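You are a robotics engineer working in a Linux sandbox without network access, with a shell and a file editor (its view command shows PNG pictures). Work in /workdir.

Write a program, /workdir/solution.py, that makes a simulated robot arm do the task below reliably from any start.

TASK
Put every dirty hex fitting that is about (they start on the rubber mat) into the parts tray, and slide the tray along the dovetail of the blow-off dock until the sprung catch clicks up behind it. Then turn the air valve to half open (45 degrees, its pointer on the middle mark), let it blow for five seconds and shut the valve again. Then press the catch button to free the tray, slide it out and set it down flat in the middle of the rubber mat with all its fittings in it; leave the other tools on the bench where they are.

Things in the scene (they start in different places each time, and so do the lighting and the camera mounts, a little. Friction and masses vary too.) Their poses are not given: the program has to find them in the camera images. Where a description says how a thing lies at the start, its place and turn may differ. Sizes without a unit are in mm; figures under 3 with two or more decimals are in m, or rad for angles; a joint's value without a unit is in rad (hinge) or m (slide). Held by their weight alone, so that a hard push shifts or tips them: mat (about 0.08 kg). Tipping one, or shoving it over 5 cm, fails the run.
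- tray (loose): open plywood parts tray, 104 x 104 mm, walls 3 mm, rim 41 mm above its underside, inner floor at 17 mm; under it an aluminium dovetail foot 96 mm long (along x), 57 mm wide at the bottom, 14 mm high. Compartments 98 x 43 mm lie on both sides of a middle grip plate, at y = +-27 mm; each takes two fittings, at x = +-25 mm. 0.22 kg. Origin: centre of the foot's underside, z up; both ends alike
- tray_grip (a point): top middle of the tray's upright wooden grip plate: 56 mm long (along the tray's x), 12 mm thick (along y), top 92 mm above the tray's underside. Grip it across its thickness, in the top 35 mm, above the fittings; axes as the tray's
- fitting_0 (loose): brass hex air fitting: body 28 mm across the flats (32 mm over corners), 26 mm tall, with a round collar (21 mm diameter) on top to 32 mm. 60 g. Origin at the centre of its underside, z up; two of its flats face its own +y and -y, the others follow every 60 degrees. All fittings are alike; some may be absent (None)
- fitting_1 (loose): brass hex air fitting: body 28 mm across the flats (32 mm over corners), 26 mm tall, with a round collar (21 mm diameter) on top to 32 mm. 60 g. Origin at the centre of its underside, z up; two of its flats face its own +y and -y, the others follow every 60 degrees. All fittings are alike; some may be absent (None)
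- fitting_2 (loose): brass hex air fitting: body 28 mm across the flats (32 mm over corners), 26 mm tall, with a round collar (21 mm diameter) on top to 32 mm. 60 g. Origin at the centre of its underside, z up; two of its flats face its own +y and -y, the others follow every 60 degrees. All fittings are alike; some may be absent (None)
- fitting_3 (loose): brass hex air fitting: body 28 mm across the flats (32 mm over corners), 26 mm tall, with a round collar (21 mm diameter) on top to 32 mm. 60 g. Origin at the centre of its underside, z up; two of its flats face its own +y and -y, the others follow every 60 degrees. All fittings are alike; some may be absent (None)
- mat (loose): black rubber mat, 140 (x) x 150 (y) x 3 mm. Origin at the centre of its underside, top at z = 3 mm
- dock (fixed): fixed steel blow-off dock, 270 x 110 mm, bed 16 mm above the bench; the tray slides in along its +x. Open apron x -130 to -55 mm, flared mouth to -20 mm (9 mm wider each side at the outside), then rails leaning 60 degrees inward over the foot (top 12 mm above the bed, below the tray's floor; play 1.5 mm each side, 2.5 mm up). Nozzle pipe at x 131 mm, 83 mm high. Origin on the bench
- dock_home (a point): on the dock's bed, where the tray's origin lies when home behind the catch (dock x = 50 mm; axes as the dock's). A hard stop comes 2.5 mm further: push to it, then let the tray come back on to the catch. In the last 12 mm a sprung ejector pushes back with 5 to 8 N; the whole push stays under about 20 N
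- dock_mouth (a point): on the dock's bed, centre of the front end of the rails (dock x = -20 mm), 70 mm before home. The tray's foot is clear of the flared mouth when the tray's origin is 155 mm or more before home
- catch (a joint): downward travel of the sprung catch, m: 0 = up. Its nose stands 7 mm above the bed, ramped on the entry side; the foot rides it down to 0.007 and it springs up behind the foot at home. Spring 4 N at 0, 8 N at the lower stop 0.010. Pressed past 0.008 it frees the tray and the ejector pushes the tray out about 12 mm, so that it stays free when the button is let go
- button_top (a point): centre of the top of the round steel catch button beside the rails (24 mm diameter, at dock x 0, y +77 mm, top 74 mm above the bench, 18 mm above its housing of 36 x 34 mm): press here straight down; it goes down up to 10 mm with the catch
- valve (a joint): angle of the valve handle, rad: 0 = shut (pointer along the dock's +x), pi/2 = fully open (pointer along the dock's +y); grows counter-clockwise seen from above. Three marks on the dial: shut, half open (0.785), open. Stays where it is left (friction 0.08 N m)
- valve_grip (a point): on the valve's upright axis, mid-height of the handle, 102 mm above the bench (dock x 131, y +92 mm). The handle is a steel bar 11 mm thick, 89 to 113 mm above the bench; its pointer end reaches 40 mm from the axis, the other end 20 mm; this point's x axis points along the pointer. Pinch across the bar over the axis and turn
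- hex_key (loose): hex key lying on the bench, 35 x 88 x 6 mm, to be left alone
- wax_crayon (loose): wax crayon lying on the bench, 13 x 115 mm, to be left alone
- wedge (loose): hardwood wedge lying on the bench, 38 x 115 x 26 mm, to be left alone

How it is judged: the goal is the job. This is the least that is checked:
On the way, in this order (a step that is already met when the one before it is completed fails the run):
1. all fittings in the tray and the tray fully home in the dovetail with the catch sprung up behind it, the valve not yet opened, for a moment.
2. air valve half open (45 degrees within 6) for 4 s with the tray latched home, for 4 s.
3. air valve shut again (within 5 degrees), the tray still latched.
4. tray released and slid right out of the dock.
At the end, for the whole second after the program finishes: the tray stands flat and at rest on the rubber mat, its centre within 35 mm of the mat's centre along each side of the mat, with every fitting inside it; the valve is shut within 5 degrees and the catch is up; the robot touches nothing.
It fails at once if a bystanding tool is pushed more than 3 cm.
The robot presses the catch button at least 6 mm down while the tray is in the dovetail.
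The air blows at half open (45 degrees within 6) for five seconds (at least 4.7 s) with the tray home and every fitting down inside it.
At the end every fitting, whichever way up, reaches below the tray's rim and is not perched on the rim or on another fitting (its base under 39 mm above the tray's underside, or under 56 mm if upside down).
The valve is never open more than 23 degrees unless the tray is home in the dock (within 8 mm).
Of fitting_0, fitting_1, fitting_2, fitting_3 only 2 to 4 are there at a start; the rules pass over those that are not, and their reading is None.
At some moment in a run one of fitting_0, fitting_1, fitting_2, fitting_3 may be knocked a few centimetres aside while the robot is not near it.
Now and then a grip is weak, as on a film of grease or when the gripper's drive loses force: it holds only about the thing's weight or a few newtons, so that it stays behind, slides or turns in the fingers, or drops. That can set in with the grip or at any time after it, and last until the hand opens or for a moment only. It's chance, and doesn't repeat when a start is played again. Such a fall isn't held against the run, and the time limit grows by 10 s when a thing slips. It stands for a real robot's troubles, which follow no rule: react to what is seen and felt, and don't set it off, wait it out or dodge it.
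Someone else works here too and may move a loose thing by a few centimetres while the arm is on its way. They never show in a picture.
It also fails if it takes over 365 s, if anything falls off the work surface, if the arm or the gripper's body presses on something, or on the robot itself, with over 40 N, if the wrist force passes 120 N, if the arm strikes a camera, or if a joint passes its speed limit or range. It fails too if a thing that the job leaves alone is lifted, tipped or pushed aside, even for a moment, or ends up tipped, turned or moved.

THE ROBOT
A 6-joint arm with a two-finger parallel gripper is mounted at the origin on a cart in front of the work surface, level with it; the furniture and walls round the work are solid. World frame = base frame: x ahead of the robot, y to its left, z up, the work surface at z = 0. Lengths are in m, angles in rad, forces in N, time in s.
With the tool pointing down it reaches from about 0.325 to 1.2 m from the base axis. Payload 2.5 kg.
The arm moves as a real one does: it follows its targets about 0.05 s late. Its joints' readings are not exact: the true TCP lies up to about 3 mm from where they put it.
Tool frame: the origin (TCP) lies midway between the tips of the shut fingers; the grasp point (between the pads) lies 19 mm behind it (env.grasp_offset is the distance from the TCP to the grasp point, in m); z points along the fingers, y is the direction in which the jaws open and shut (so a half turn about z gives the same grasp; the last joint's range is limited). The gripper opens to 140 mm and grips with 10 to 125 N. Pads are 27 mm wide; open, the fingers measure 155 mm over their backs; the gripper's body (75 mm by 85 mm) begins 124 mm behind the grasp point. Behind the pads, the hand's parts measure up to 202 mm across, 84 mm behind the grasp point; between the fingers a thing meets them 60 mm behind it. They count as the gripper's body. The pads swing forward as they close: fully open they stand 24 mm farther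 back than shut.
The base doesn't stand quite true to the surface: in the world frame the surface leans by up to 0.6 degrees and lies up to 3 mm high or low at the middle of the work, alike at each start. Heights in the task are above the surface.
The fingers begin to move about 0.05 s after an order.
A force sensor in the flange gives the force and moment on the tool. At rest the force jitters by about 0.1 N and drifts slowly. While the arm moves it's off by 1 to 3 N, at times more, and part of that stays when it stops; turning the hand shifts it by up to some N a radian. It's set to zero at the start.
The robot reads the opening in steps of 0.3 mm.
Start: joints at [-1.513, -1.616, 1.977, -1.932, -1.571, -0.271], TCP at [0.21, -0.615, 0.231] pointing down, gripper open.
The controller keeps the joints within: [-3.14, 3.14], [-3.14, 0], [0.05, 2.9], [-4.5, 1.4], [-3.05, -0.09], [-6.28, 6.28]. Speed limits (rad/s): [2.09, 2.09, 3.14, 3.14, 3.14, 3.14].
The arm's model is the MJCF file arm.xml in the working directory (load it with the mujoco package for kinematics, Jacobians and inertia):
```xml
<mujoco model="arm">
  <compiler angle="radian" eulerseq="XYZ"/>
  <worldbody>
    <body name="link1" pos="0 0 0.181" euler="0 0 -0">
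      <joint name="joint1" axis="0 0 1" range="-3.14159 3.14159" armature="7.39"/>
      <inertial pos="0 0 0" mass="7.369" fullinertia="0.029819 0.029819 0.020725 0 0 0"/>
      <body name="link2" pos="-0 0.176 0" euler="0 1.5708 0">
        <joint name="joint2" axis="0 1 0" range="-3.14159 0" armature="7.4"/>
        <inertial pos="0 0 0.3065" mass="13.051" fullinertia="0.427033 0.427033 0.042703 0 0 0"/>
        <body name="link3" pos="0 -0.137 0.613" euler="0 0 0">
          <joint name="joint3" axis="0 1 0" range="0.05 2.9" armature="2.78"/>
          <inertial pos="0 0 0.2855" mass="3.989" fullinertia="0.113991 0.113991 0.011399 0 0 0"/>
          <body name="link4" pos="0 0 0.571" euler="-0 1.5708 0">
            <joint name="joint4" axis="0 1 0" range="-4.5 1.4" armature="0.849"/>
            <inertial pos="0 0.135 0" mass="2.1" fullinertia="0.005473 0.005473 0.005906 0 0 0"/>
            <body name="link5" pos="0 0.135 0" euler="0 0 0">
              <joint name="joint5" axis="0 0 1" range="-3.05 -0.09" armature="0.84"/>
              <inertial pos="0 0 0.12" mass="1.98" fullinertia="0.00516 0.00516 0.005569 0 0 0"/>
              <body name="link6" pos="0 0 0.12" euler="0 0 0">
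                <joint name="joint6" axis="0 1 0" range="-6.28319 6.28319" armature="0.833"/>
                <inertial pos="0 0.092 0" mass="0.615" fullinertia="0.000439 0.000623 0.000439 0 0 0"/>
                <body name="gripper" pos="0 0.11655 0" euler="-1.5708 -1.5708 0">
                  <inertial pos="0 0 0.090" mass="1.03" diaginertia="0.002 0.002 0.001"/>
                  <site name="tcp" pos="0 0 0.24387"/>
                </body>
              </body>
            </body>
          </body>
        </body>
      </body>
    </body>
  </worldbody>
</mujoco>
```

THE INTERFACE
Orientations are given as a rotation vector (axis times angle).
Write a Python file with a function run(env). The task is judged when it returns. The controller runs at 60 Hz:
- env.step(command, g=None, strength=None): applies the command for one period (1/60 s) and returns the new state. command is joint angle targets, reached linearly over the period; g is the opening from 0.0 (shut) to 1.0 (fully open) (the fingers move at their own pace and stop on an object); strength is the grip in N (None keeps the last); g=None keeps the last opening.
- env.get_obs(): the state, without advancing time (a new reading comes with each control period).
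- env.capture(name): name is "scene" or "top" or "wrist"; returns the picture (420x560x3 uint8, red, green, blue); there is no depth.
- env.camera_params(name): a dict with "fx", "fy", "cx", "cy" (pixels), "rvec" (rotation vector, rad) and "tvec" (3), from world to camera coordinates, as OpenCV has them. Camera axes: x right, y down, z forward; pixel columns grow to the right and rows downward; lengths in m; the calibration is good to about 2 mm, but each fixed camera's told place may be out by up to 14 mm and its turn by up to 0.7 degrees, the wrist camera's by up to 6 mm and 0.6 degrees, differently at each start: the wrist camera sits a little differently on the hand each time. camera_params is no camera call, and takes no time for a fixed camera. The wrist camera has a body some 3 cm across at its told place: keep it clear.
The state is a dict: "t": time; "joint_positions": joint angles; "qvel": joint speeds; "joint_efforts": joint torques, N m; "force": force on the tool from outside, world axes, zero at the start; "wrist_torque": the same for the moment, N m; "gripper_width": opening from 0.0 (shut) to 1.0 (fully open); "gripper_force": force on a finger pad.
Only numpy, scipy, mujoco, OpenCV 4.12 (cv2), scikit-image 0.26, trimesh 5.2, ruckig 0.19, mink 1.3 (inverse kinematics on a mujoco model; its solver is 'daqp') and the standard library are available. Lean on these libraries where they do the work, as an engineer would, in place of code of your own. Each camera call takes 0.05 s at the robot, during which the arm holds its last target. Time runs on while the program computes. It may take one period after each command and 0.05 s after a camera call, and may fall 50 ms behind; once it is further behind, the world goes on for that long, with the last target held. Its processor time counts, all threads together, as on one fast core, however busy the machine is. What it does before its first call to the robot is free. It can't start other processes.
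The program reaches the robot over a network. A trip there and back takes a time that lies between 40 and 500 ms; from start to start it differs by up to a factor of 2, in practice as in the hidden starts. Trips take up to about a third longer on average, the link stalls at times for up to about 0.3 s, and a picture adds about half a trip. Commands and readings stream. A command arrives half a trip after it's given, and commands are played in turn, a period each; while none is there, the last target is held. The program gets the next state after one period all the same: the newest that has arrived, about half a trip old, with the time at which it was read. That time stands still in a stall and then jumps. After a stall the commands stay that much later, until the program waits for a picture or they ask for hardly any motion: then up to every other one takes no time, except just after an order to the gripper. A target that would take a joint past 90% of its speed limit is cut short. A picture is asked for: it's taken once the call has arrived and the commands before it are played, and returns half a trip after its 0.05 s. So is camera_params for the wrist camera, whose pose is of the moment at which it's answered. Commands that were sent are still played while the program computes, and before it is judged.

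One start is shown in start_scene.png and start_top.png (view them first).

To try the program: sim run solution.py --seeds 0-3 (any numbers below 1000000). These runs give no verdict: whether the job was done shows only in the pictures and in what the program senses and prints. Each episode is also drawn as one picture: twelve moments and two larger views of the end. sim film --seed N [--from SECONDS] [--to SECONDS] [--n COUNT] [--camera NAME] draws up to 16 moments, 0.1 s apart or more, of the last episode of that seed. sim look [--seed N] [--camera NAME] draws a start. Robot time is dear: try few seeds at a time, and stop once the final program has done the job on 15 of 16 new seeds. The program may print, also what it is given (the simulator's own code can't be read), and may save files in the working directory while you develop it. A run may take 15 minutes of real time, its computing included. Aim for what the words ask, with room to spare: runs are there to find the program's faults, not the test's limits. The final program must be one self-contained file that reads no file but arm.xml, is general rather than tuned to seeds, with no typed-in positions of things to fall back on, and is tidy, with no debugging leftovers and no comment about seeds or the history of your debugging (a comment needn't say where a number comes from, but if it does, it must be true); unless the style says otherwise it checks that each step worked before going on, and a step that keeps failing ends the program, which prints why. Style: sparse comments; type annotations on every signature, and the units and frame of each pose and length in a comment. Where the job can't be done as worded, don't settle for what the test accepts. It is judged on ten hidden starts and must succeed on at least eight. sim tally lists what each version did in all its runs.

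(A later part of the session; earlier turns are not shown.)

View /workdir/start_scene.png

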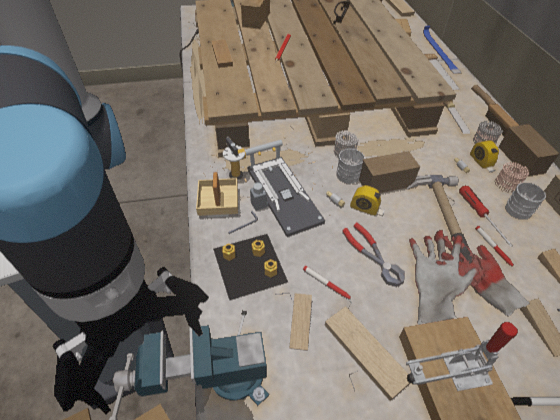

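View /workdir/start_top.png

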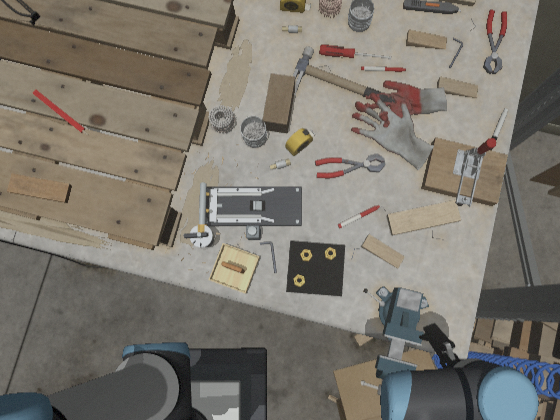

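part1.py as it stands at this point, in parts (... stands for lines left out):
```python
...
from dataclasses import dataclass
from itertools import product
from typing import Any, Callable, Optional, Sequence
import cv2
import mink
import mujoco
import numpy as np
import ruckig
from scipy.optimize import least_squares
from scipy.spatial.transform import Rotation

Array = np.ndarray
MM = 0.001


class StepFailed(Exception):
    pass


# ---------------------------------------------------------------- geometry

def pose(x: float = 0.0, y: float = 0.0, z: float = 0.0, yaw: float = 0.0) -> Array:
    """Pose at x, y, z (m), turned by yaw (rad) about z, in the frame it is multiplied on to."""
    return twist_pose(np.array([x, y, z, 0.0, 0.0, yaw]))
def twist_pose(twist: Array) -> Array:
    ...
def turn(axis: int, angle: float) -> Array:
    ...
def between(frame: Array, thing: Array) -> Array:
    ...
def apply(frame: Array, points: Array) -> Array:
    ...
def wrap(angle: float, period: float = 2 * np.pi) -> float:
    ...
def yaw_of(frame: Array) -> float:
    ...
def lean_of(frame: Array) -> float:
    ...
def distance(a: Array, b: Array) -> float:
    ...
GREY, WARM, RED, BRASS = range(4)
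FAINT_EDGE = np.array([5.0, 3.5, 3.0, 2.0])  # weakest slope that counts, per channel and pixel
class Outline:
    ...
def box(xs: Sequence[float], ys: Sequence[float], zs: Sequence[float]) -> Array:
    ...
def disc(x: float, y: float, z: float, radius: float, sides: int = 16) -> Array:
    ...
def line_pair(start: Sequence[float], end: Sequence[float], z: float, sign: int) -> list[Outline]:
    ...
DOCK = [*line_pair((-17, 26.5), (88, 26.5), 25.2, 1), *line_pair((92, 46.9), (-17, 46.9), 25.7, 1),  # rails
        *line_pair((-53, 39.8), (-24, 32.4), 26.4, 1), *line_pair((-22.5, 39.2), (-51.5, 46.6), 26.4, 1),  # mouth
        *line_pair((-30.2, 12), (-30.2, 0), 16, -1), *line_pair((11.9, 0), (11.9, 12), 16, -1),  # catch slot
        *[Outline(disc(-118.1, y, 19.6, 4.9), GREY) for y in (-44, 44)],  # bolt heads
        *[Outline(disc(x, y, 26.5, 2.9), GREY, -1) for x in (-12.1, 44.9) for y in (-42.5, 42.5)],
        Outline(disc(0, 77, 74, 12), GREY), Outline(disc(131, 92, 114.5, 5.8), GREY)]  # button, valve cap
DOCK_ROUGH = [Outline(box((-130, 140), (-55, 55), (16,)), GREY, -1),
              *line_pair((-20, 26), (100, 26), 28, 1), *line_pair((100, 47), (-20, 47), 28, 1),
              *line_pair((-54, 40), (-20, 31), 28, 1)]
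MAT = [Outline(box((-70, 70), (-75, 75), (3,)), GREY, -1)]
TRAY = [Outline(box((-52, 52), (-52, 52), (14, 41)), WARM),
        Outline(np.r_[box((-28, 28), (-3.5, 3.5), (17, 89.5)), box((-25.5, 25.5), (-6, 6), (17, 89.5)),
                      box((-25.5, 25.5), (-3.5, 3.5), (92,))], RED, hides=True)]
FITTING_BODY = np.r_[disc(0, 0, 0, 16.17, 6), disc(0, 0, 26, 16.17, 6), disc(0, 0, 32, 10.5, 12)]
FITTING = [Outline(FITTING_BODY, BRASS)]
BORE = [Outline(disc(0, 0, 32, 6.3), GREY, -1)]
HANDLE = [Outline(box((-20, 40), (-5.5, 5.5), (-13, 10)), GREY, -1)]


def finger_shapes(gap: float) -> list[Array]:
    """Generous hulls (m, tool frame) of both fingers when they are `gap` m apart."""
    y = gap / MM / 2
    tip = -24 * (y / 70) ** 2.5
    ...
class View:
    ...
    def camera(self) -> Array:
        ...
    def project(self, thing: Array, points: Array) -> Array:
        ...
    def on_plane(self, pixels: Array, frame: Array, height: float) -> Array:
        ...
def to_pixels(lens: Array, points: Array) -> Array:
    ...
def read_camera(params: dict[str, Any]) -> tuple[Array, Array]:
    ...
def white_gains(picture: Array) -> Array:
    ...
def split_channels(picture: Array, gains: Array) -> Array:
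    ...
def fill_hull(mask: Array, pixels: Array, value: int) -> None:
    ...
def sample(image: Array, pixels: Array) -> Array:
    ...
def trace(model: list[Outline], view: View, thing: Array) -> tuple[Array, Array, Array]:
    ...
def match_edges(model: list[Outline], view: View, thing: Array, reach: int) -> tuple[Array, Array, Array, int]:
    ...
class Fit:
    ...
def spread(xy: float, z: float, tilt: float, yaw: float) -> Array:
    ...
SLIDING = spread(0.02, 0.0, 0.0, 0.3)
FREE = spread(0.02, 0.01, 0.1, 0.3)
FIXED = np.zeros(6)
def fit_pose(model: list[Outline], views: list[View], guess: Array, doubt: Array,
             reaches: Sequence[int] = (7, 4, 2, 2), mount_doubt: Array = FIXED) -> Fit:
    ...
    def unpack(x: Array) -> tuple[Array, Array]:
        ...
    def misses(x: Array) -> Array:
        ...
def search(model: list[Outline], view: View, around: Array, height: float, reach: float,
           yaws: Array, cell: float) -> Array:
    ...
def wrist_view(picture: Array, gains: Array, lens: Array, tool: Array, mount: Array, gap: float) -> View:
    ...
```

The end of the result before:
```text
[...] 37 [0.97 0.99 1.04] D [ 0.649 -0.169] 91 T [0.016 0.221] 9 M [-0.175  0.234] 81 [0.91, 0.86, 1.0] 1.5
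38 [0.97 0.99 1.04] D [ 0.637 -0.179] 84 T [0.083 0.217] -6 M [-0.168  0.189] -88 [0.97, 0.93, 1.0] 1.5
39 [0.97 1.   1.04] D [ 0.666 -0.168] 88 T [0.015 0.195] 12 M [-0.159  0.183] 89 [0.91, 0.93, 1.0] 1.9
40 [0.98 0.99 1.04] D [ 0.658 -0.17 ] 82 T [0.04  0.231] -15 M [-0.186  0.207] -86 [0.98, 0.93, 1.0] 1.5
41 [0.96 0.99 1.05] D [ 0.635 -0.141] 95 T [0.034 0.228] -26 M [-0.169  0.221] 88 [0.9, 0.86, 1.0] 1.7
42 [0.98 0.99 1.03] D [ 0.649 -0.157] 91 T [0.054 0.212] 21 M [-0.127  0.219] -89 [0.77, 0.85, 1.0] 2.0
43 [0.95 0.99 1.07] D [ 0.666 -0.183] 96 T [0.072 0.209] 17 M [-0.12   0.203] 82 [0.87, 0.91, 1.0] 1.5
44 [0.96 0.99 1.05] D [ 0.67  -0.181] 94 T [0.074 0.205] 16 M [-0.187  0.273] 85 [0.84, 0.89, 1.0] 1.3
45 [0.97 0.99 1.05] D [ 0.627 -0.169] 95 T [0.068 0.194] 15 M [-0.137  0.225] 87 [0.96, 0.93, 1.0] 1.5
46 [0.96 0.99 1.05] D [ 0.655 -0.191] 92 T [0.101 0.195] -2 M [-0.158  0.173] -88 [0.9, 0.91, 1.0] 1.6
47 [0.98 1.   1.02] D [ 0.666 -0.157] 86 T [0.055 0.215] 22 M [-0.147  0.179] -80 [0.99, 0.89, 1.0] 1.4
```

```bash
cd /workdir; python - <<'E'
s=open('part1.py').read()
s=s.replace('''class StepFailed(Exception):
    pass
''','''class Mishap(Exception):
    """An attempt went wrong; look again and retry."""


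class StepFailed(Exception):
    """The job cannot go on."""
''')
s=s.replace("HANDLE = [Outline(box((-20, 40), (-5.5, 5.5), (-13, 10)), GREY, -1)]","HANDLE = [Outline(np.r_[box((-18, 38), (-5.5, 5.5), (-11, 9)), box((-20, 40), (-3.5, 3.5), (-11, 9))], GREY, -1)]")
open('part1.py','w').write(s)
E
cat > part2.py <<'E'


# ---------------------------------------------------------------- fittings

BRASS_LEVEL = 31.0
FITTING_MIDDLE = np.array([0, 0, 15 * MM])  # m, fitting's frame


@dataclass
class Fitting:
    pose: Array  # world
    upright: bool  # if not, only its place is known until it has been examined

    @property
    def middle(self) -> Array:
        return apply(self.pose, FITTING_MIDDLE)

    @property
    def corners(self) -> Array:
        return apply(self.pose, FITTING_BODY)

    def gap_to(self, other: "Fitting") -> float:
        return float(np.linalg.norm(self.middle - other.middle))


def spot_fittings(view: View, bench: Array, floor_at: Callable[[Array], Array]) -> list[Fitting]:
    """Upright fittings, known by their dark bore, and other brass patches of a fitting's size.
    `floor_at` gives the world pose of the surface under a world point."""
    def foot(pixel: Array, height: float) -> Array:
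        floor = bench
        for _ in range(2):
            floor = floor_at(apply(floor, view.on_plane(pixel, floor, height)[0]))
        return floor

    def area(pixel_count: float, place: Array) -> float:
        return pixel_count * ((between(view.camera, place)[2, 3] - 0.025) / view.lens[0, 0] / MM) ** 2

    brass = (view.channels[..., BRASS] > BRASS_LEVEL).astype(np.uint8)
    contours, nesting = cv2.findContours(brass, cv2.RETR_CCOMP, cv2.CHAIN_APPROX_NONE)
    found = []
    for k, contour in enumerate(contours):
        if nesting[0, k, 3] < 0 or len(contour) < 12:
            continue
        place = foot(contour[:, 0].mean(0), 32 * MM)
        if not 50 < area(cv2.contourArea(contour), place) < 230:
            continue
        fit = max((fit_pose(FITTING + BORE, [view], place @ pose(yaw=yaw), SLIDING, (3, 2, 2))
                   for yaw in np.radians([0, 20, 40])), key=lambda f: f.support)
        if fit.support > 0.65 and fit.in_sight > 18:
            found.append(Fitting(fit.thing, True))
            fill_hull(brass, view.project(fit.thing, FITTING_BODY * [1.1, 1.1, 1]), 0)
    brass = cv2.morphologyEx(brass, cv2.MORPH_OPEN, np.ones((3, 3), np.uint8))
    for contour in cv2.findContours(brass, cv2.RETR_EXTERNAL, cv2.CHAIN_APPROX_NONE)[0]:
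        moments = cv2.moments(cv2.convexHull(contour))
        if moments["m00"] > 100:
            place = foot(np.array([moments["m10"], moments["m01"]]) / moments["m00"], FITTING_MIDDLE[2])
            if 400 < area(moments["m00"], place) < 1700:
                found.append(Fitting(place, False))
    return found


def fit_tumbled(views: list[View], middles: list[Array]) -> Fit:
    """World pose of a fitting lying any way up, from where each view puts its middle (m, world)."""
    rays = [middle - view.camera[:3, 3] for view, middle in zip(views, middles)]
    across = [np.eye(3) - np.outer(ray, ray) / (ray @ ray) for ray in rays]
    middle = np.linalg.solve(sum(across), sum(a @ m for a, m in zip(across, middles)))
    starts = [(yaw, 90, 0) for yaw in range(0, 360, 45)] + list(product((0, 30), (0, 180), (0,)))
    starts += list(product(range(0, 360, 90), (45, 135), (30,)))
    fits = [fit_pose(FITTING, views, pose(*middle, np.radians(yaw)) @ turn(0, np.radians(tip))
                     @ pose(*-FITTING_MIDDLE, np.radians(spin)), spread(0.01, 0.01, 0.5, 0.5), (6, 4, 3, 2))
            for yaw, tip, spin in starts]
    return max(fits, key=lambda f: f.support)


def finger_room(hand: Array, width: float, obstacles: Array) -> float:
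    """Clearance (m) between obstacle points (m, world) and the fingers shut on `width` m at the
    world pose `hand`."""
    points = apply(np.linalg.inv(hand), obstacles)
    points = np.abs(points[points[:, 2] > -2 * MM])
    thickness = np.where(points[:, 2] < 48 * MM, 7 * MM, 14 * MM)
    outside = np.c_[points[:, 0] - 13.5 * MM, points[:, 1] - width / 2 - thickness]
    gaps = np.linalg.norm(np.maximum(outside, 0), axis=1) + np.minimum(outside.max(axis=1), 0)
    return float(gaps.min(initial=0.1))


# ---------------------------------------------------------------- the arm

PERIOD = 1 / 60
FULL_GAP = 0.14
FLIP = turn(0, np.pi)  # a "hand" pose is the tool pose turned so that z points up the fingers


class Blocked(Mishap):
    pass


def hand_coordinates(hand: Array) -> Array:
    """Position (m), tilt as a rotation vector's x and y (rad) and yaw (rad); world frame."""
    axis = np.cross([0, 0, 1], hand[:3, 2])
    tilt = axis * lean_of(hand) / max(np.linalg.norm(axis), 1e-12)
    return np.r_[hand[:3, 3], tilt[:2], yaw_of(between(twist_pose(np.r_[0, 0, 0, tilt]), hand))]


def hand_pose(coordinates: Array) -> Array:
    return twist_pose(np.r_[coordinates[:5], 0]) @ pose(yaw=coordinates[5])


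class Arm:
    def __init__(self, env: Any) -> None:
        self.kinematics = mink.Configuration(mujoco.MjModel.from_xml_path("arm.xml"))
        self.reach = mink.FrameTask("tcp", "site", position_cost=1.0, orientation_cost=1.0)
        self.env = env
        self.obs = env.get_obs()
        self.joints = np.array(self.obs["joint_positions"])
        self.hand = self.measured_hand()  # commanded world pose
        self.opening, self.strength = FULL_GAP, 40.0
        self.held_width = 0.0
        self.lag = 0.0  # s, the last round trip

    @property
    def gap(self) -> float:
        return self.obs["gripper_width"] * FULL_GAP

    def measured_hand(self) -> Array:
        self.kinematics.update(np.array(self.obs["joint_positions"]))
        return self.kinematics.get_transform_frame_to_world("tcp", "site").as_matrix() @ FLIP

    def step(self, hand: Optional[Array] = None) -> None:
        if hand is not None:
            self.kinematics.update(self.joints)
            self.reach.set_target(mink.SE3.from_matrix(hand @ FLIP))
            for _ in range(2):
                velocity = mink.solve_ik(self.kinematics, [self.reach], 1.0, "daqp", damping=1e-9)
                self.kinematics.integrate_inplace(velocity, 1.0)
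            self.joints, self.hand = self.kinematics.q, hand
        self.obs = self.env.step(self.joints, self.opening / FULL_GAP, self.strength)

    def hold(self, seconds: float) -> None:
        for _ in range(round(seconds / PERIOD)):
            self.step()

    def settle(self) -> None:
        """Wait until the readings show the arm at rest after all commands given so far."""
        self.hold(0.2)
        asked = self.obs["t"]
        self.env.camera_params("wrist")  # answered only when the queued commands are played
        self.step()
        self.lag = self.obs["t"] - asked

    def move(self, goal: Array, speed: float = 0.3, spin: float = 1.8, limit: float = 30.0) -> None:
        """Straight to the world pose `goal` at `speed` m/s and `spin` rad/s. If the force changes
        by more than `limit`, go back to where that was felt and raise Blocked."""
        start = hand_coordinates(self.hand)
        way = hand_coordinates(goal) - start
        way[5] = wrap(way[5])
        if abs(self.joints[5] - way[5]) > 5.2:
            way[5] -= 2 * np.pi * np.sign(way[5])
        pace = 1 / max(np.linalg.norm(way[:3]) / speed, abs(way[5]) / spin, 2 * np.hypot(*way[3:5]) / spin, 1e-3)
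        plan, profile = ruckig.InputParameter(1), ruckig.Trajectory(1)
        plan.target_position = [1.0]
        plan.max_velocity, plan.max_acceleration, plan.max_jerk = [pace], [4 * pace], [30 * pace]
        ruckig.Ruckig(1).calculate(plan, profile)
        force = np.array(self.obs["force"])
        for t in np.arange(PERIOD, profile.duration + PERIOD, PERIOD):
            self.step(hand_pose(start + way * profile.at_time(min(t, profile.duration))[0][0]))
            if np.linalg.norm(self.obs["force"] - force) > limit:
                self.move(self.measured_hand(), max(speed, 0.02), limit=np.inf)
                raise Blocked("the hand met something")
            if self.gap < self.held_width - 5 * MM:
                self.held_width = 0.0
                raise Mishap("the load slipped out of the fingers")

    def feel(self, shift: Array, force: float) -> bool:
        """Creep by up to `shift` (m, world) until it is resisted by `force`; stay where it was."""
        self.settle()
        try:
            self.move(pose(*shift) @ self.hand, 1.5 * MM, limit=force)
        except Blocked:
            return True
        return False

    def set_gap(self, gap: float, wait: bool = True) -> None:
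        self.opening, self.held_width = gap, 0.0
        if not wait:
            return
        self.settle()
        while True:
            before, since = self.gap, self.obs["t"]
            while self.obs["t"] < since + 0.1:
                self.step()
            if abs(self.gap - before) < 0.5 * MM:
                return

    def grip(self, width: float, strength: float) -> None:
        """Shut on a thing `width` m across with `strength` N."""
        self.strength = strength
        self.set_gap(0.0)
        if abs(self.gap - width) > 5 * MM:
            raise Mishap(f"the fingers shut to {self.gap / MM:.0f} mm, not {width / MM:.0f} mm")
        self.held_width = self.gap

    def rise(self, height: float, speed: float = 0.2) -> None:
        """Straight up to `height` m in the world frame, if it is lower."""
        if self.hand[2, 3] < height - MM:
            self.move(pose(z=height - self.hand[2, 3]) @ self.hand, speed)

    def nearest(self, goal: Array, period: float = np.pi) -> Array:
        """`goal`, turned by the multiple of `period` that needs the least turn of the hand."""
        difference = yaw_of(self.hand) - yaw_of(goal)
        return goal @ pose(yaw=difference - wrap(difference, period))


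# ---------------------------------------------------------------- the job

TRIES = 6
TRAVEL = 0.135  # fingertips above the bench: clears the valve and a docked tray
BED = 16 * MM  # dock frame, z
HOME = 50 * MM  # dock frame, x of the latched tray
APRON = -110 * MM  # dock frame, x of a tray clear of the mouth
BUTTON = pose(0, 77 * MM, 74 * MM)  # dock frame
VALVE = pose(131 * MM, 92 * MM, 102 * MM)  # dock frame
HALF_OPEN = np.pi / 4
BLOW_TIME = 5.0  # s
TRAY_FLOOR = 17 * MM  # tray frame, z
TRAY_GRIP = pose(z=60 * MM)  # fingertips, tray frame
TRAY_LIFT = 50 * MM
SLOTS = np.array([(21, 27.5), (-21, -27.5), (-21, 27.5), (21, -27.5)]) * MM  # tray frame, in balanced order
TRAY_POINTS = np.r_[box(np.arange(-48, 49, 4), (-52, -49, 49, 52), (41,)),  # tray frame
                    box((-52, -49, 49, 52), np.arange(-52, 53, 4), (41,)),
                    box(np.arange(-28, 29, 4), (-6, 6), (41, 92))]
DOCK_POINTS = np.r_[box(np.arange(-130, 141, 6), (-55, 55), (16,)),  # dock frame
                    box((-130,), np.arange(-54, 55, 6), (16,)),
                    box(np.arange(-54, 121, 6), (-47, -27, 27, 47), (28,)),
                    box(np.arange(-18, 19, 6), (60, 77, 94), (74,)),
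                    box((122, 140), np.arange(-60, 61, 6), (92,)), disc(131, 92, 114, 30)]


class Job:
    """All poses held here are in the world frame; the dock's x-y plane is the bench."""

    def __init__(self, env: Any) -> None:
        self.env = env
        self.arm = Arm(env)
        self.lens, camera = read_camera(env.camera_params("wrist"))
        self.mount = between(self.arm.hand @ FLIP, camera)  # tool frame
        picture = env.capture("top")
        self.gains = white_gains(picture)
        lens, camera = read_camera(env.camera_params("top"))
        top = View(split_channels(picture, self.gains), lens, camera, np.eye(4), np.ones(picture.shape[:2], np.float32))
        middle = pose(*top.on_plane(lens[:2, 2], np.eye(4), 0.0)[0])
        self.dock = search(DOCK_ROUGH, top, middle, 0.02, 0.45, np.radians(np.arange(0, 360, 5)), 4 * MM)
        self.tray = search(TRAY, top, middle, 0.04, 0.45, np.radians(np.arange(0, 180, 7.5)), 4 * MM)
        self.mat = search(MAT, top, middle, 0.0, 0.45, np.radians(np.arange(0, 180, 6)), 4 * MM)
        self.fittings: list[Fitting] = []
        self.look_alikes: list[Fitting] = []
        self.count = 0
        self.valve_angle = 0.0

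    def report(self, text: str) -> None:
        print(f"{self.arm.obs['t']:6.1f} s  {text}")

    def repeat(self, name: str, attempt: Callable[[], bool], tries: int = TRIES) -> None:
        """Run `attempt` until it finds its step done."""
        trouble = "it did not check out"
        for _ in range(tries):
            try:
                if attempt():
                    self.report(f"{name}: done")
                    return
            except Mishap as mishap:
                trouble = str(mishap)
                self.report(f"{name}: {trouble}")
                self.let_go()
        raise StepFailed(f"{name} failed after {tries} tries: {trouble}")

    # -- moving and looking

    def flat(self, thing: Array, height: float = 0.0) -> Array:
        """`thing` laid level at `height` m above the bench."""
        local = between(self.dock, thing)
        return self.dock @ pose(*local[:2, 3], height, yaw_of(local))

    def go(self, goal: Array) -> None:
        """Travel to a world pose of the hand, above everything on the way."""
        height = self.flat(goal, TRAVEL)[2, 3]
        self.arm.rise(height - 10 * MM)
        self.arm.move(pose(z=max(height - goal[2, 3], 0)) @ goal)
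        if goal[2, 3] < height:
            self.arm.move(goal, 0.2)

    def let_go(self, clearance: float = 6 * MM) -> None:
        if self.arm.opening == 0.0:
            self.arm.set_gap(self.arm.gap + clearance)
        self.arm.rise(self.flat(self.arm.hand, TRAVEL - 10 * MM)[2, 3])

    def look(self) -> View:
        self.arm.hold(0.2)
        picture = self.env.capture("wrist")
        self.arm.step()
        return wrist_view(picture, self.gains, self.lens, self.arm.measured_hand() @ FLIP, self.mount, self.arm.gap)

    def look_at(self, spot: Array, depth: float, tilt: float = 0.0) -> View:
        """Picture of the world pose `spot` from `depth` m, clear of the fingers."""
        camera = (FLIP @ self.mount)[:3, 3]
        self.go(spot @ turn(1, tilt) @ pose(*(np.array([0.05 * depth, 0, depth]) - camera)))
        return self.look()

    def floor_at(self, point: Array) -> Array:
        """World pose of the surface under a world point."""
        for frame, half_x, half_y, height in ((self.tray, 0.05, 0.05, TRAY_FLOOR), (self.dock, 0.13, 0.055, BED),
                                              (self.mat, 0.07, 0.075, 3 * MM), (self.dock, np.inf, np.inf, 0.0)):
            x, y, _ = apply(np.linalg.inv(frame), point)
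            if abs(x) < half_x and abs(y) < half_y:
                break
        return frame @ pose(x, y, height)

    def calibrate(self) -> bool:
        """Find the dock and the wrist camera's true mount together, from several directions."""
        self.arm.rise(0.28)
        views = [self.look_at(self.dock @ pose(z=BED, yaw=np.pi), 0.42)]
        dock = search(DOCK_ROUGH, views[0], self.dock, 0.02, 0.05, np.radians(np.arange(-6, 7, 1.5)), 2 * MM)
        for yaw, tilt in ((-90, 0.3), (-90, -0.4), (0, 0.0)):
            views.append(self.look_at(dock @ pose(0.01, 0.01, BED, np.radians(yaw)), 0.39, tilt))
        for model, reaches in ((DOCK_ROUGH, (16, 10, 6, 4)), (DOCK, (5, 3, 2, 2, 2))):
            fit = fit_pose(model, views, dock, spread(0.02, 0.005, 0.01, 0.1), reaches, spread(0.005, 0.005, 0.01, 0.01))
            dock = fit.thing
            for view in views:
                view.mount = view.mount @ fit.mount_shift
        if fit.support < 0.75:
            raise Mishap("the dock does not match its model")
        shift = dock[:3, 3] - self.dock[:3, 3]
        self.dock, self.mount = dock, views[0].mount
        self.tray, self.mat = self.flat(pose(*shift) @ self.tray), self.flat(pose(*shift) @ self.mat)
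        return True

    def update_tray(self, view: View) -> None:
        for reach, turns in ((0.0, 0), (0.05, 30), (0.15, 90)):
            guess = self.tray
            if reach:
                guess = search(TRAY, view, self.flat(guess, 8 * MM), 0.04, reach,
                               np.radians(np.arange(-turns, turns + 1, 6)), 2.5 * MM)
            fit = fit_pose(TRAY, [view], guess, FREE, (9, 6, 4, 2, 2))
            if fit.support > 0.7 and fit.in_sight > 80:
                break
        else:
            raise Mishap("the tray is not in sight")
        self.tray = fit.thing
        local = between(self.dock, fit.thing)
        on_mat = np.abs(between(self.mat, fit.thing)[:2, 3]).max() < 0.06
        rest = BED if abs(local[1, 3]) < 0.055 and local[0, 3] > -0.135 else 3 * MM if on_mat else 0.0
        if lean_of(local) < np.radians(3.5) and abs(local[2, 3] - rest) < 4 * MM:
            self.tray = fit_pose(TRAY, [view], self.flat(fit.thing, rest), SLIDING, (3, 2)).thing

    def update_mat(self, view: View) -> None:
        guess = search(MAT, view, self.mat, 3 * MM, 0.06, np.radians(np.arange(-90, 90, 5)), 3 * MM)
        fit = fit_pose(MAT, [view], guess, SLIDING)
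        if fit.support < 0.5:
            raise Mishap("the mat is not in sight")
        self.mat = fit.thing

    def spot(self, view: View) -> list[Fitting]:
        found = spot_fittings(view, self.dock, self.floor_at)
        return [f for f in found if f.upright or (
            distance(f.pose, self.dock @ VALVE) > 0.06 and all(f.gap_to(other) > 0.015 for other in self.look_alikes))]

    def note_fittings(self, view: View) -> None:
        self.fittings += [f for f in self.spot(view) if all(f.gap_to(known) > 0.02 for known in self.fittings)]

    def examine(self, fitting: Fitting) -> Optional[Fitting]:
        """Work out how a brass patch lies; None if it is not a fitting."""
        views, middles = [], []
        spot = self.flat(fitting.pose, 0.03)
        to_tray = between(spot, self.tray)[:2, 3]
        spot = spot @ pose(yaw=np.arctan2(to_tray[1], to_tray[0]))
        for tilt in (0.0, -0.4):
            views.append(self.look_at(spot, 0.35, tilt))
            near = [f for f in self.spot(views[-1]) if f.gap_to(fitting) < 0.025]
            seen = min(near, key=fitting.gap_to, default=fitting)
            if seen.upright and seen.gap_to(fitting) < 0.012:
                return seen
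            middles.append(seen.middle if not seen.upright else fitting.middle)
        fit = fit_tumbled(views, middles)
        if fit.support < 0.6:
            self.look_alikes.append(fitting)
            return None
        return Fitting(fit.thing, False)

    def is_inside(self, fitting: Fitting) -> bool:
        x, y, z = apply(np.linalg.inv(self.tray), fitting.middle)
        return max(abs(x), abs(y)) < 42 * MM and z < TRAY_FLOOR + 22 * MM

    def inspect_tray(self) -> None:
        """Look down into the tray; this leaves the hand ready to come down on its grip plate."""
        for _ in range(3):
            before = self.tray
            self.go(self.arm.nearest(self.flat(self.tray, between(self.dock, self.tray)[2, 3])) @ pose(-0.05, 0, 0.125))
            view = self.look()
            try:
                self.update_tray(view)
            except Mishap:
                self.update_tray(self.look_at(self.flat(self.arm.hand), 0.52))
            else:
                if distance(before, self.tray) < 0.015:
                    self.fittings = []
                    self.note_fittings(view)
                    return
        raise Mishap("the tray is not where it was seen")

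    def inspect_mat(self) -> View:
        view = self.look_at(self.arm.nearest(self.mat, np.pi / 2), 0.48)
        self.update_mat(view)
        return view

    def is_loaded(self) -> bool:
        return sum(map(self.is_inside, self.fittings)) >= self.count

    # -- loading

    def survey(self) -> View:
        """List all fittings, searching further afield if some are missing."""
        def examine_from(first: int) -> None:
            checked = [f if f.upright else self.examine(f) for f in self.fittings[first:]]
            del self.fittings[first:]
            for fitting in filter(None, checked):
                if all(fitting.gap_to(known) > 0.02 for known in self.fittings):
                    self.fittings.append(fitting)

        self.inspect_tray()
        view = self.inspect_mat()
        self.note_fittings(view)
        examine_from(0)
        for around, x, y in ((self.tray, 0, 0), (self.dock, APRON, 0), (self.dock, 0, 0), (self.mat, 0.1, 0),
                             (self.mat, -0.1, 0)):
            if len(self.fittings) >= self.count:
                break
            known = len(self.fittings)
            self.note_fittings(self.look_at(self.flat(around) @ pose(x, y), 0.55))
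            examine_from(known)
        self.count = min(max(self.count, len(self.fittings)), 4)
        return view

    def obstacles(self, others: list[Fitting]) -> Array:
        """Points (m, world) that the fingers must keep clear of."""
        rims = [np.r_[f.corners, (f.corners + np.roll(f.corners, 1, axis=0)) / 2] for f in others]
        return np.vstack([apply(self.tray, TRAY_POINTS), apply(self.dock, DOCK_POINTS), *rims])

    def clutter(self, view: View) -> Array:
        """Points (m, world) on wooden and red things near the mat."""
        brass = cv2.dilate((view.channels[..., BRASS] > BRASS_LEVEL).astype(np.uint8), np.ones((7, 7), np.uint8))
        coloured = ((view.channels[..., WARM] > 0.2 * view.channels[..., GREY]) & (brass == 0)).astype(np.uint8)
        coloured &= view.channels[..., GREY] > 60
        fill_hull(coloured, view.project(self.tray, np.r_[TRAY_POINTS, TRAY[0].corners] * 1.1), 0)
        rows, cols = np.nonzero(cv2.morphologyEx(coloured, cv2.MORPH_OPEN, np.ones((7, 7), np.uint8))[::2, ::2])
        points = apply(self.dock, view.on_plane(2 * np.c_[cols, rows], self.dock, 0.02))
        return points[np.linalg.norm(points - self.mat[:3, 3], axis=1) < 0.18]

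    def plan_grasp(self, fitting: Fitting, obstacles: Array, liked_yaw: float) -> tuple[Array, float, float]:
        """World pose of the hand, the width between the pads (m) and the room beside them (m)."""
        base = apply(np.linalg.inv(self.dock), fitting.corners)[:, 2].min()
        tips = max(base + 9 * MM, 15 * MM if base < 2 * MM else 0.0)
        obstacles = obstacles[np.linalg.norm((obstacles - fitting.middle)[:, :2], axis=1) < 0.07]
        options = []
        for yaw in np.radians(np.arange(0, 180, 1.5)):
            hand = self.flat(pose(*fitting.middle) @ pose(yaw=yaw), tips)
            corners = apply(np.linalg.inv(hand), fitting.corners)[:, :2]
            hand = hand @ pose(*(corners.max(0) + corners.min(0)) / 2)
            width = float(np.ptp(corners[:, 1]))
            room = finger_room(hand, width, obstacles)
            turning = abs(wrap(yaw_of(hand) - liked_yaw, np.pi))
            options.append((width + 2 * max(4 * MM - room, 0) + 0.1 * max(12 * MM - room, 0) + 0.3 * MM * turning,
                            hand, width, room))
        _, hand, width, room = min(options, key=lambda option: option[0])
        return hand @ pose(yaw=np.pi * (abs(wrap(yaw_of(hand) - liked_yaw)) > np.pi / 2)), width, room

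    def free_slot(self, others: list[Fitting]) -> Optional[Array]:
        """Hand pose (tray frame) over a free place, jaws along the tray, camera over its middle."""
        obstacles = self.obstacles(others)
        for (x, y), shift in product(SLOTS, (0.0, 3 * MM)):
            slot = pose(x + shift * np.sign(x), y, TRAY_FLOOR, -np.sign(y) * np.pi / 2)
            if finger_room(self.tray @ slot, 28 * MM, obstacles) > 2 * MM:
                return slot
        return None

    def pick(self, fitting: Fitting, obstacles: Array, liked_yaw: float) -> float:
        """Grip a fitting; returns how far (m) it reaches below the fingertips."""
        self.arm.set_gap(0.05, wait=False)
        for attempt in range(3):
            hand, width, room = self.plan_grasp(fitting, obstacles, liked_yaw)
            near = np.r_[obstacles, fitting.corners]
            near = near[np.linalg.norm((near - fitting.middle)[:, :2], axis=1) < 0.07]
            above = pose(z=near[:, 2].max() + 0.02 - hand[2, 3])
            self.go(above @ hand @ pose(x=-0.025))
            others = [f for f in self.fittings if f.gap_to(fitting) > 0.01]
            seen = [f for f in self.spot(self.look())
                    if f.gap_to(fitting) < 0.008 or all(f.gap_to(other) > 0.008 for other in others)]
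            again = min(seen, key=fitting.gap_to, default=None)
            if again is None or again.gap_to(fitting) > (0.06 if again.upright else 0.012):
                raise Mishap("the fitting is no longer where it was")
            moved = again.gap_to(fitting) > 0.008
            if again.upright:
                fitting = again
            if not (moved and again.upright):
                break
        hand, width, room = self.plan_grasp(fitting, obstacles, yaw_of(hand))
        self.arm.set_gap(width + 2 * float(np.clip(room / 2, 1.5 * MM, 6 * MM)), wait=False)
        self.arm.move(above @ hand, 0.1)
        self.arm.move(hand, 0.06, limit=12.0)
        self.arm.grip(width, 25.0)
        return float(-apply(np.linalg.inv(hand), fitting.corners)[:, 2].min())

    def place(self, slot: Array, hang: float) -> None:
        """Stand the held fitting, which reaches `hang` m below the tips, in `slot` (tray frame)."""
        above = pose(z=85 * MM + hang)
        self.arm.rise((self.tray @ slot @ above)[2, 3], 0.15)
        for _ in range(3):
            before = self.tray
            self.arm.move(self.tray @ slot @ above, 0.2)
            self.update_tray(self.look())
            if distance(before, self.tray) < 3 * MM:
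                break
        self.arm.move(self.tray @ slot @ above, 0.05)
        self.arm.move(self.tray @ slot @ pose(z=hang + 30 * MM), 0.12)
        self.arm.move(self.tray @ slot @ pose(z=hang + 0.7 * MM), 0.04, limit=12.0)
        self.let_go(5 * MM)

    def load_next(self) -> bool:
        view = self.survey()
        inside = [f for f in self.fittings if self.is_inside(f)]
        loose = [f for f in self.fittings if not self.is_inside(f)]
        self.report(f"{len(inside)} of {self.count} fittings are in the tray")
        if not loose:
            if len(inside) < max(self.count, 2):
                raise Mishap("a fitting is missing")
            return True
        fitting = max(loose, key=lambda f: round(f.middle[2] / 0.02))
        slot = self.free_slot([f for f in self.fittings if f is not fitting])
        if slot is None:
            fitting = min(inside, key=lambda f: abs(apply(np.linalg.inv(self.tray), f.middle)[0]))
            slot = self.free_slot([f for f in self.fittings if f is not fitting])
            if slot is None:
                raise Mishap("there is no room in the tray")
        obstacles = np.r_[self.obstacles([f for f in self.fittings if f is not fitting]), self.clutter(view)]
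        self.place(slot, self.pick(fitting, obstacles, yaw_of(self.tray @ slot)))
        return False

    def load(self) -> None:
        self.repeat("loading the fittings", self.load_next, 12)

    # -- the tray

    def inspect_load(self) -> None:
        self.arm.set_gap(0.04, wait=False)
        self.inspect_tray()
        if not self.is_loaded():
            self.load()
            self.arm.set_gap(0.04, wait=False)
            self.inspect_tray()

    def in_lane(self) -> bool:
        """Whether the tray's foot is between the dock's mouth or rails."""
        local = between(self.dock, self.tray)
        return local[0, 3] > APRON + 7 * MM and abs(local[1, 3]) < 0.015

    def is_home(self) -> bool:
        return self.in_lane() and abs(between(self.dock, self.tray)[0, 3] - HOME) < 3 * MM

    def grip_tray(self) -> Array:
        """Returns the tray's pose in the hand's frame."""
        hand = self.arm.nearest(self.tray) @ TRAY_GRIP
        self.arm.move(hand @ pose(z=50 * MM), 0.15)
        self.arm.move(hand, 0.06, limit=12.0)
        self.arm.grip(12 * MM, 45.0)
        return np.linalg.inv(TRAY_GRIP)

    def see_held_tray(self, held: Array) -> tuple[Array, bool]:
        """The tray's pose in the hand's frame as seen now, and whether it has slipped from `held`."""
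        view = self.look()
        hand = self.arm.measured_hand()
        fit = max((fit_pose(TRAY, [view], hand @ held @ pose(z=-sag), spread(0.01, 0.01, 0.1, 0.02), (12, 8, 4, 2, 2))
                   for sag in (0.0, 0.015)), key=lambda f: f.support)
        if fit.support < 0.6 or self.arm.gap < 7 * MM:
            raise Mishap("the tray is not in the fingers")
        shift = between(hand @ held, fit.thing)
        slipped = np.linalg.norm(shift[:3, 3]) > 3 * MM or lean_of(shift) > np.radians(3)
        self.tray = fit.thing if slipped else fit_pose(TRAY, [view], hand @ held, SLIDING, (3, 2)).thing
        return between(hand, self.tray), bool(slipped)

    def move_tray(self, goal: Array, held: Array, speed: float, limit: float = 30.0) -> None:
        """Bring the tray, at `held` in the hand's frame, to the world pose `goal`."""
        try:
            self.arm.move(goal @ np.linalg.inv(held), speed, 0.8, limit)
        finally:
            self.tray = self.arm.measured_hand() @ held

    def carry_tray(self, goal: Array, held: Array) -> Array:
        """Stand the tray at the world pose `goal`, going round the button. Returns its pose in the hand."""
        start = between(self.dock, self.arm.hand @ held)
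        end = between(self.dock, self.arm.nearest(goal))
        self.move_tray(self.dock @ pose(z=TRAY_LIFT - start[2, 3]) @ start, held, 0.06)
        x, y = max(start[:2, 3], end[:2, 3], key=lambda place: abs(place[1]))
        if x > APRON and abs(y) > 0.12:
            corner = pose(APRON - 5 * MM, np.clip(y, -0.2, 0.2), TRAY_LIFT, yaw_of(end))
            self.move_tray(self.dock @ corner, held, 0.15)
        goal = self.dock @ end
        self.move_tray(self.flat(goal, TRAY_LIFT), held, 0.15)
        held, slipped = self.see_held_tray(held)
        self.move_tray(goal @ pose(z=(5 if slipped else 2) * MM), held, 0.03, 12.0)
        if not self.arm.feel(-9 * MM * self.dock[:3, 2], 6.0):
            raise Mishap("the tray did not touch down")
        self.tray = goal
        if slipped:
            raise Mishap("the tray shifted in the fingers")
        return held

    def slide_tray(self, held: Array, x: float, speed: float) -> None:
        """Along the dock's middle to `x` m (dock frame), at the height the tray now has."""
        local = between(self.dock, self.arm.hand @ held)
        self.move_tray(self.dock @ pose(x, 0, local[2, 3], np.pi * round(yaw_of(local) / np.pi)), held, speed, 25.0)

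    def unweight_tray(self, held: Array) -> None:
        """Lift the foot just off the bed, within the rails' play, and centre it."""
        self.arm.move(pose(z=0.8 * MM) @ self.arm.hand, 0.01)
        self.slide_tray(held, between(self.dock, self.arm.hand @ held)[0, 3], 0.01)

    def dock_tray(self) -> bool:
        self.inspect_load()
        if self.is_home():
            return True
        held = self.grip_tray()
        if not self.in_lane():
            held = self.carry_tray(self.dock @ pose(APRON, 0, BED), held)
        self.unweight_tray(held)
        for x, speed in ((-0.075, 0.04), (-0.05, 0.012), (HOME - 0.013, 0.035), (HOME - MM, 0.01)):
            if x > between(self.dock, self.tray)[0, 3]:
                self.slide_tray(held, x, speed)
        self.arm.feel(5 * MM * self.dock[:3, 0], 7.0)
        self.arm.hold(0.3)
        self.arm.move(pose(*(-2 * MM * self.dock[:3, 0])) @ self.arm.hand, 0.01)
        self.let_go(0.02)
        return False

    def press_button(self) -> None:
        self.arm.set_gap(0.0, wait=False)
        button = self.arm.nearest(self.dock @ BUTTON)
        self.go(button @ pose(z=0.02))
        self.arm.set_gap(0.0)
        self.arm.move(button @ pose(z=2 * MM), 0.04, limit=12.0)
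        self.arm.move(button @ pose(z=-7 * MM), 0.01, limit=20.0)
        self.arm.feel(-5 * MM * self.dock[:3, 2], 6.0)
        self.arm.hold(0.6)
        self.arm.move(button @ pose(z=0.01), 0.04)

    def free_tray(self) -> bool:
        self.press_button()
        self.inspect_load()
        return between(self.dock, self.tray)[0, 3] < HOME - 5 * MM

    def return_tray(self) -> bool:
        self.inspect_mat()
        self.inspect_load()
        on_mat = between(self.mat, self.tray)
        if np.abs(on_mat[:2, 3]).max() < 0.012 and lean_of(on_mat) < 0.02:
            return True
        if self.is_home():
            self.repeat("freeing the tray", self.free_tray)
        held = self.grip_tray()
        if self.in_lane():
            self.unweight_tray(held)
            self.slide_tray(held, APRON, 0.04)
            held, slipped = self.see_held_tray(held)
            if slipped:
                raise Mishap("the tray shifted in the fingers")
        self.carry_tray(self.arm.nearest(self.mat @ pose(z=3 * MM), np.pi / 2), held)
        self.let_go(0.02)
        return False

    # -- the valve

    def read_valve(self) -> None:
        view = self.look()
        valve = self.dock @ VALVE
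        fit = max((fit_pose(HANDLE, [view], valve @ pose(yaw=yaw), spread(0.0, 0.0, 0.0, 0.3), (5, 3, 2))
                   for yaw in np.radians(np.arange(0, 91, 9))), key=lambda f: f.support * f.in_sight)
        if fit.support < 0.5 or fit.in_sight < 15:
            raise Mishap("the valve handle is not in sight")
        self.valve_angle = yaw_of(between(valve, fit.thing))

    def look_at_valve(self) -> None:
        self.arm.set_gap(0.032, wait=False)
        self.go(self.dock @ VALVE @ pose(yaw=self.valve_angle) @ pose(-0.03, 0, 0.035))
        self.read_valve()

    def turn_valve(self, angle: float) -> None:
        """Turn the handle to `angle` and keep hold of it."""
        valve = self.dock @ VALVE @ pose(z=-7 * MM)
        if not self.arm.held_width:
            self.look_at_valve()
            self.arm.move(valve @ pose(z=0.03, yaw=self.valve_angle), 0.1)
            self.arm.move(valve @ pose(yaw=self.valve_angle), 0.05, limit=12.0)
            self.arm.grip(11 * MM, 40.0)
        self.arm.move(valve @ pose(yaw=angle), spin=0.8)
        self.arm.settle()

    def blow(self) -> bool:
        self.turn_valve(HALF_OPEN)
        opened = self.arm.obs["t"]
        self.read_valve()
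        if abs(self.valve_angle - HALF_OPEN) > np.radians(3):
            raise Mishap(f"the valve stands at {np.degrees(self.valve_angle):.0f} degrees")
        self.report(f"blowing at {np.degrees(self.valve_angle):.1f} degrees")
        while self.arm.obs["t"] < opened + BLOW_TIME - min(self.arm.lag, 0.3):
            self.arm.step()
        return True

    def shut_valve(self) -> bool:
        self.turn_valve(0.0)
        self.valve_angle = 0.0
        self.let_go(0.02)
        self.look_at_valve()
        self.report(f"the valve stands at {np.degrees(self.valve_angle):.1f} degrees")
        return self.valve_angle < np.radians(2.5)


def run(env: Any) -> None:
    job = Job(env)
    try:
        job.repeat("finding the dock", job.calibrate, 2)
        job.load()
        job.repeat("latching the tray", job.dock_tray)
        job.repeat("blowing", job.blow)
        job.repeat("shutting the valve", job.shut_valve)
        job.repeat("freeing the tray", job.free_tray)
        job.repeat("setting the tray on the mat", job.return_tray)
    except (StepFailed, Mishap) as failure:
        job.report(f"stopped: {failure}")
    job.arm.settle()
E
cat > hooks.py <<'E'


# ---- dev hooks
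import pickle, glob, os, time, traceback
np.set_printoptions(precision=4, suppress=True, linewidth=200)
LOG = dict(views=[], steps=[], ev=[])
_look = Job.look
def look(self):
    cap = self.env.capture
    self.arm.hold(0.2); pic = cap("wrist"); self.arm.step()
    tool = self.arm.measured_hand() @ FLIP
    LOG['views'].append(dict(im=pic, tool=tool, mount=self.mount, gap=self.arm.gap, t=self.arm.obs['t'], lens=self.lens, gains=self.gains, dock=self.dock, tray=self.tray, mat=self.mat, who=[f.name for f in traceback.extract_stack()[-4:-1]], qv=self.arm.obs['qvel']))
    return wrist_view(pic, self.gains, self.lens, tool, self.mount, self.arm.gap)
Job.look = look
_step = Arm.step
def step(self, hand=None):
    _step(self, hand); o = self.obs
    LOG['steps'].append(np.r_[o['t'], self.hand[:3, 3], self.measured_hand()[:3, 3], o['force'], self.gap, o['gripper_force'], o['wrist_torque']])
    FAULT(self)
Arm.step = step
def FAULT(arm): pass
def wrapm(cls, name, show=None):
    f = getattr(cls, name)
    def g(self, *a, **k):
        arm = getattr(self, 'arm', self); t0 = arm.obs['t']; arm.stack = getattr(arm, 'stack', []) + [name]
        try: r = f(self, *a, **k)
        finally: LOG['ev'].append((name, t0, arm.obs['t'])); arm.stack = arm.stack[:-1]
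        if show: print(f"      [{arm.obs['t']:.1f}] {name}", show(self, r, a))
        return r
    setattr(cls, name, g)
def P(T): return f"{(T[:3,3]*1000).round(1)} yaw {np.degrees(yaw_of(T)):.2f} lean {np.degrees(lean_of(T)):.2f}"
wrapm(Job, 'calibrate', lambda s, r, a: P(s.dock) + f" lag {s.arm.lag:.2f}")
wrapm(Job, 'inspect_tray', lambda s, r, a: P(between(s.dock, s.tray)) + str([(f.upright, (between(s.tray, f.pose)[:3, 3]*1000).round(1).tolist()) for f in s.fittings if distance(f.pose, s.tray) < .08]))
wrapm(Job, 'see_held_tray', lambda s, r, a: P(r[0]) + str(r[1]))
wrapm(Job, 'examine', lambda s, r, a: r and P(between(s.dock, r.pose)) + str(r.upright))
wrapm(Job, 'read_valve', lambda s, r, a: round(np.degrees(s.valve_angle), 2))
wrapm(Arm, 'feel', lambda s, r, a: f"{r} " + P(between(JOB[0].dock, s.hand)))
wrapm(Arm, 'grip', lambda s, r, a: f"{s.gap*1000:.1f} {s.obs['gripper_force']:.1f} lag {s.lag:.2f}")
for n in ('pick', 'place', 'slide_tray', 'carry_tray', 'press_button', 'turn_valve', 'move_tray', 'survey'): wrapm(Job, n)
JOB = []
_init = Job.__init__
def init(self, env): JOB.append(self); _init(self, env)
Job.__init__ = init
_run = run
def run(env):
    try: _run(env)
    finally:
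        j = JOB[0]; LOG['dock'] = j.dock; print('final on mat', P(between(j.mat, j.tray)))
        n = f"d/r_{time.time_ns()//10**6%10**9}.pkl"; pickle.dump(LOG, open(n, 'wb')); print(n)
E
cat part1.py part2.py > solution.py; cat solution.py hooks.py > dev.py; sim run dev.py --seeds 0
```

```text
seed 0: stopped at 288.62 s: the program stopped with an error, or used up its computing time (288.62 s, 4.44 s of it while the program computed)
  peaks (forces smoothed over 0.04 s; joint_speed as a share of its limit): {'wrist_N': 7.88, 'joint_speed': 0.71}; upsets: ['fitting_0 knocked at 41.4 s']
  printed:
    Traceback (most recent call last):
      File "/workdir/dev.py", line 1112, in run
        n = f"d/r_{time.time_ns()//10**6%10**9}.pkl"; pickle.dump(LOG, open(n, 'wb')); print(n)
                                                      ~~~~~~~~~~~^^^^^^^^^^^^^^^^^^^^
    OSError: [Errno 27] File too large
          [12.3] calibrate [ 635.9 -223.1    0.4] yaw 83.27 lean 0.29 lag 0.00
      12.3 s  finding the dock: done
          [15.1] inspect_tray [ 11.4 236.    0. ] yaw -20.10 lean 0.00[]
          [21.3] examine [-111.5  139.4    3. ] yaw -57.87 lean 0.00True
      21.3 s  0 of 4 fittings are in the tray
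      25.4 s  loading the fittings: the fitting is no longer where it was
          [28.4] inspect_tray [ 11.5 236.4   0. ] yaw -20.19 lean 0.00[]
          [35.7] examine [-201.5  194.9    3. ] yaw -60.22 lean 0.00True
      40.7 s  0 of 4 fittings are in the tray
          [46.3] grip 30.0 24.3 lag 0.47
          [57.9] inspect_tray [ 11.6 236.4   0. ] yaw -20.14 lean 0.00[]
          [71.1] examine [ 40.4 254.8  17. ] yaw -23.56 lean 0.00True
      76.1 s  1 of 4 fittings are in the tray
          [82.4] grip 27.0 24.6 lag 0.54
          [92.4] inspect_tray [ 11.3 236.    0. ] yaw -20.11 lean 0.00[(True, [-20.4, -26.9, 17.0])]
          [103.3] examine [ 40.3 254.8  17. ] yaw -24.15 lean 0.00True
     107.7 s  2 of 4 fittings are in the tray
     110.4 s  loading the fittings: the fitting is no longer where it was
          [113.8] inspect_tray [ 11.3 235.9   0. ] yaw -20.10 lean 0.00[(True, [-20.4, -26.9, 17.0])]
          [126.7] examine [ 40.4 254.8  17. ] yaw -24.06 lean 0.00True
     131.9 s  2 of 4 fittings are in the tray
     134.8 s  loading the fittings: the fitting is no longer where it was
          [137.6] inspect_tray [ 11.5 236.4   0. ] yaw -20.18 lean 0.00[]
          [149.0] examine [ 40.3 254.7  17. ] yaw -23.72 lean 0.00True
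     153.5 s  2 of 4 fittings are in the tray
     156.3 s  loading the fittings: the fitting is no longer where it was
          [159.6] inspect_tray [ 11.4 236.    0. ] yaw -20.12 lean 0.00[(True, [-20.4, -26.9, 17.0])]
          [170.3] examine [ 40.3 254.7  17. ] yaw -24.16 lean 0.00True
     174.8 s  2 of 4 fittings are in the tray
     177.6 s  loading the fittings: the fitting is no longer where it was
          [180.8] inspect_tray [ 11.4 236.   -0. ] yaw -20.10 lean 0.00[(True, [-20.4, -26.9, 17.0])]
          [191.7] examine [ 40.3 254.7  17. ] yaw -24.11 lean 0.00True
     196.2 s  2 of 4 fittings are in the tray
          [201.5] grip 27.0 24.2 lag 0.45
          [210.9] inspect_tray [ 11.6 236.4  -0. ] yaw -20.16 lean 0.00[]
          [224.6] examine [ 40.3 254.7  17. ] yaw -23.70 lean 0.00True
     229.4 s  2 of 4 fittings are in the tray
     229.4 s  loading the fittings: a fitting is missing
          [232.0] inspect_tray [ 11.4 236.    0. ] yaw -20.13 lean 0.00[(True, [-20.4, -26.8, 17.0])]
          [245.2] examine [ 40.4 254.8  17. ] yaw -24.00 lean 0.00True
     250.1 s  2 of 4 fittings are in the tray
     250.1 s  loading the fittings: a fitting is missing
          [252.7] inspect_tray [ 11.3 236.    0. ] yaw -20.13 lean 0.00[(True, [-20.4, -26.9, 17.0])]
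          [263.4] examine [ 40.3 254.7  17. ] yaw -24.08 lean 0.00True
     267.9 s  2 of 4 fittings are in the tray
     267.9 s  loading the fittings: a fitting is missing
          [270.4] inspect_tray [ 11.4 236.    0. ] yaw -20.08 lean 0.00[(True, [-20.4, -26.9, 17.0])]
          [283.0] examine [ 40.4 254.8  17. ] yaw -23.72 lean 0.00True
     287.8 s  2 of 4 fittings are in the tray
     287.8 s  loading the fittings: a fitting is missing
     287.8 s  stopped: loading the fittings failed after 12 tries: a fitting is missing
    final on mat [-33.3 175.7   0. ] yaw 60.10 lean 0.00
seed 0 drawn, picture: /workdir/pics/film_4_0.png
1 run
```

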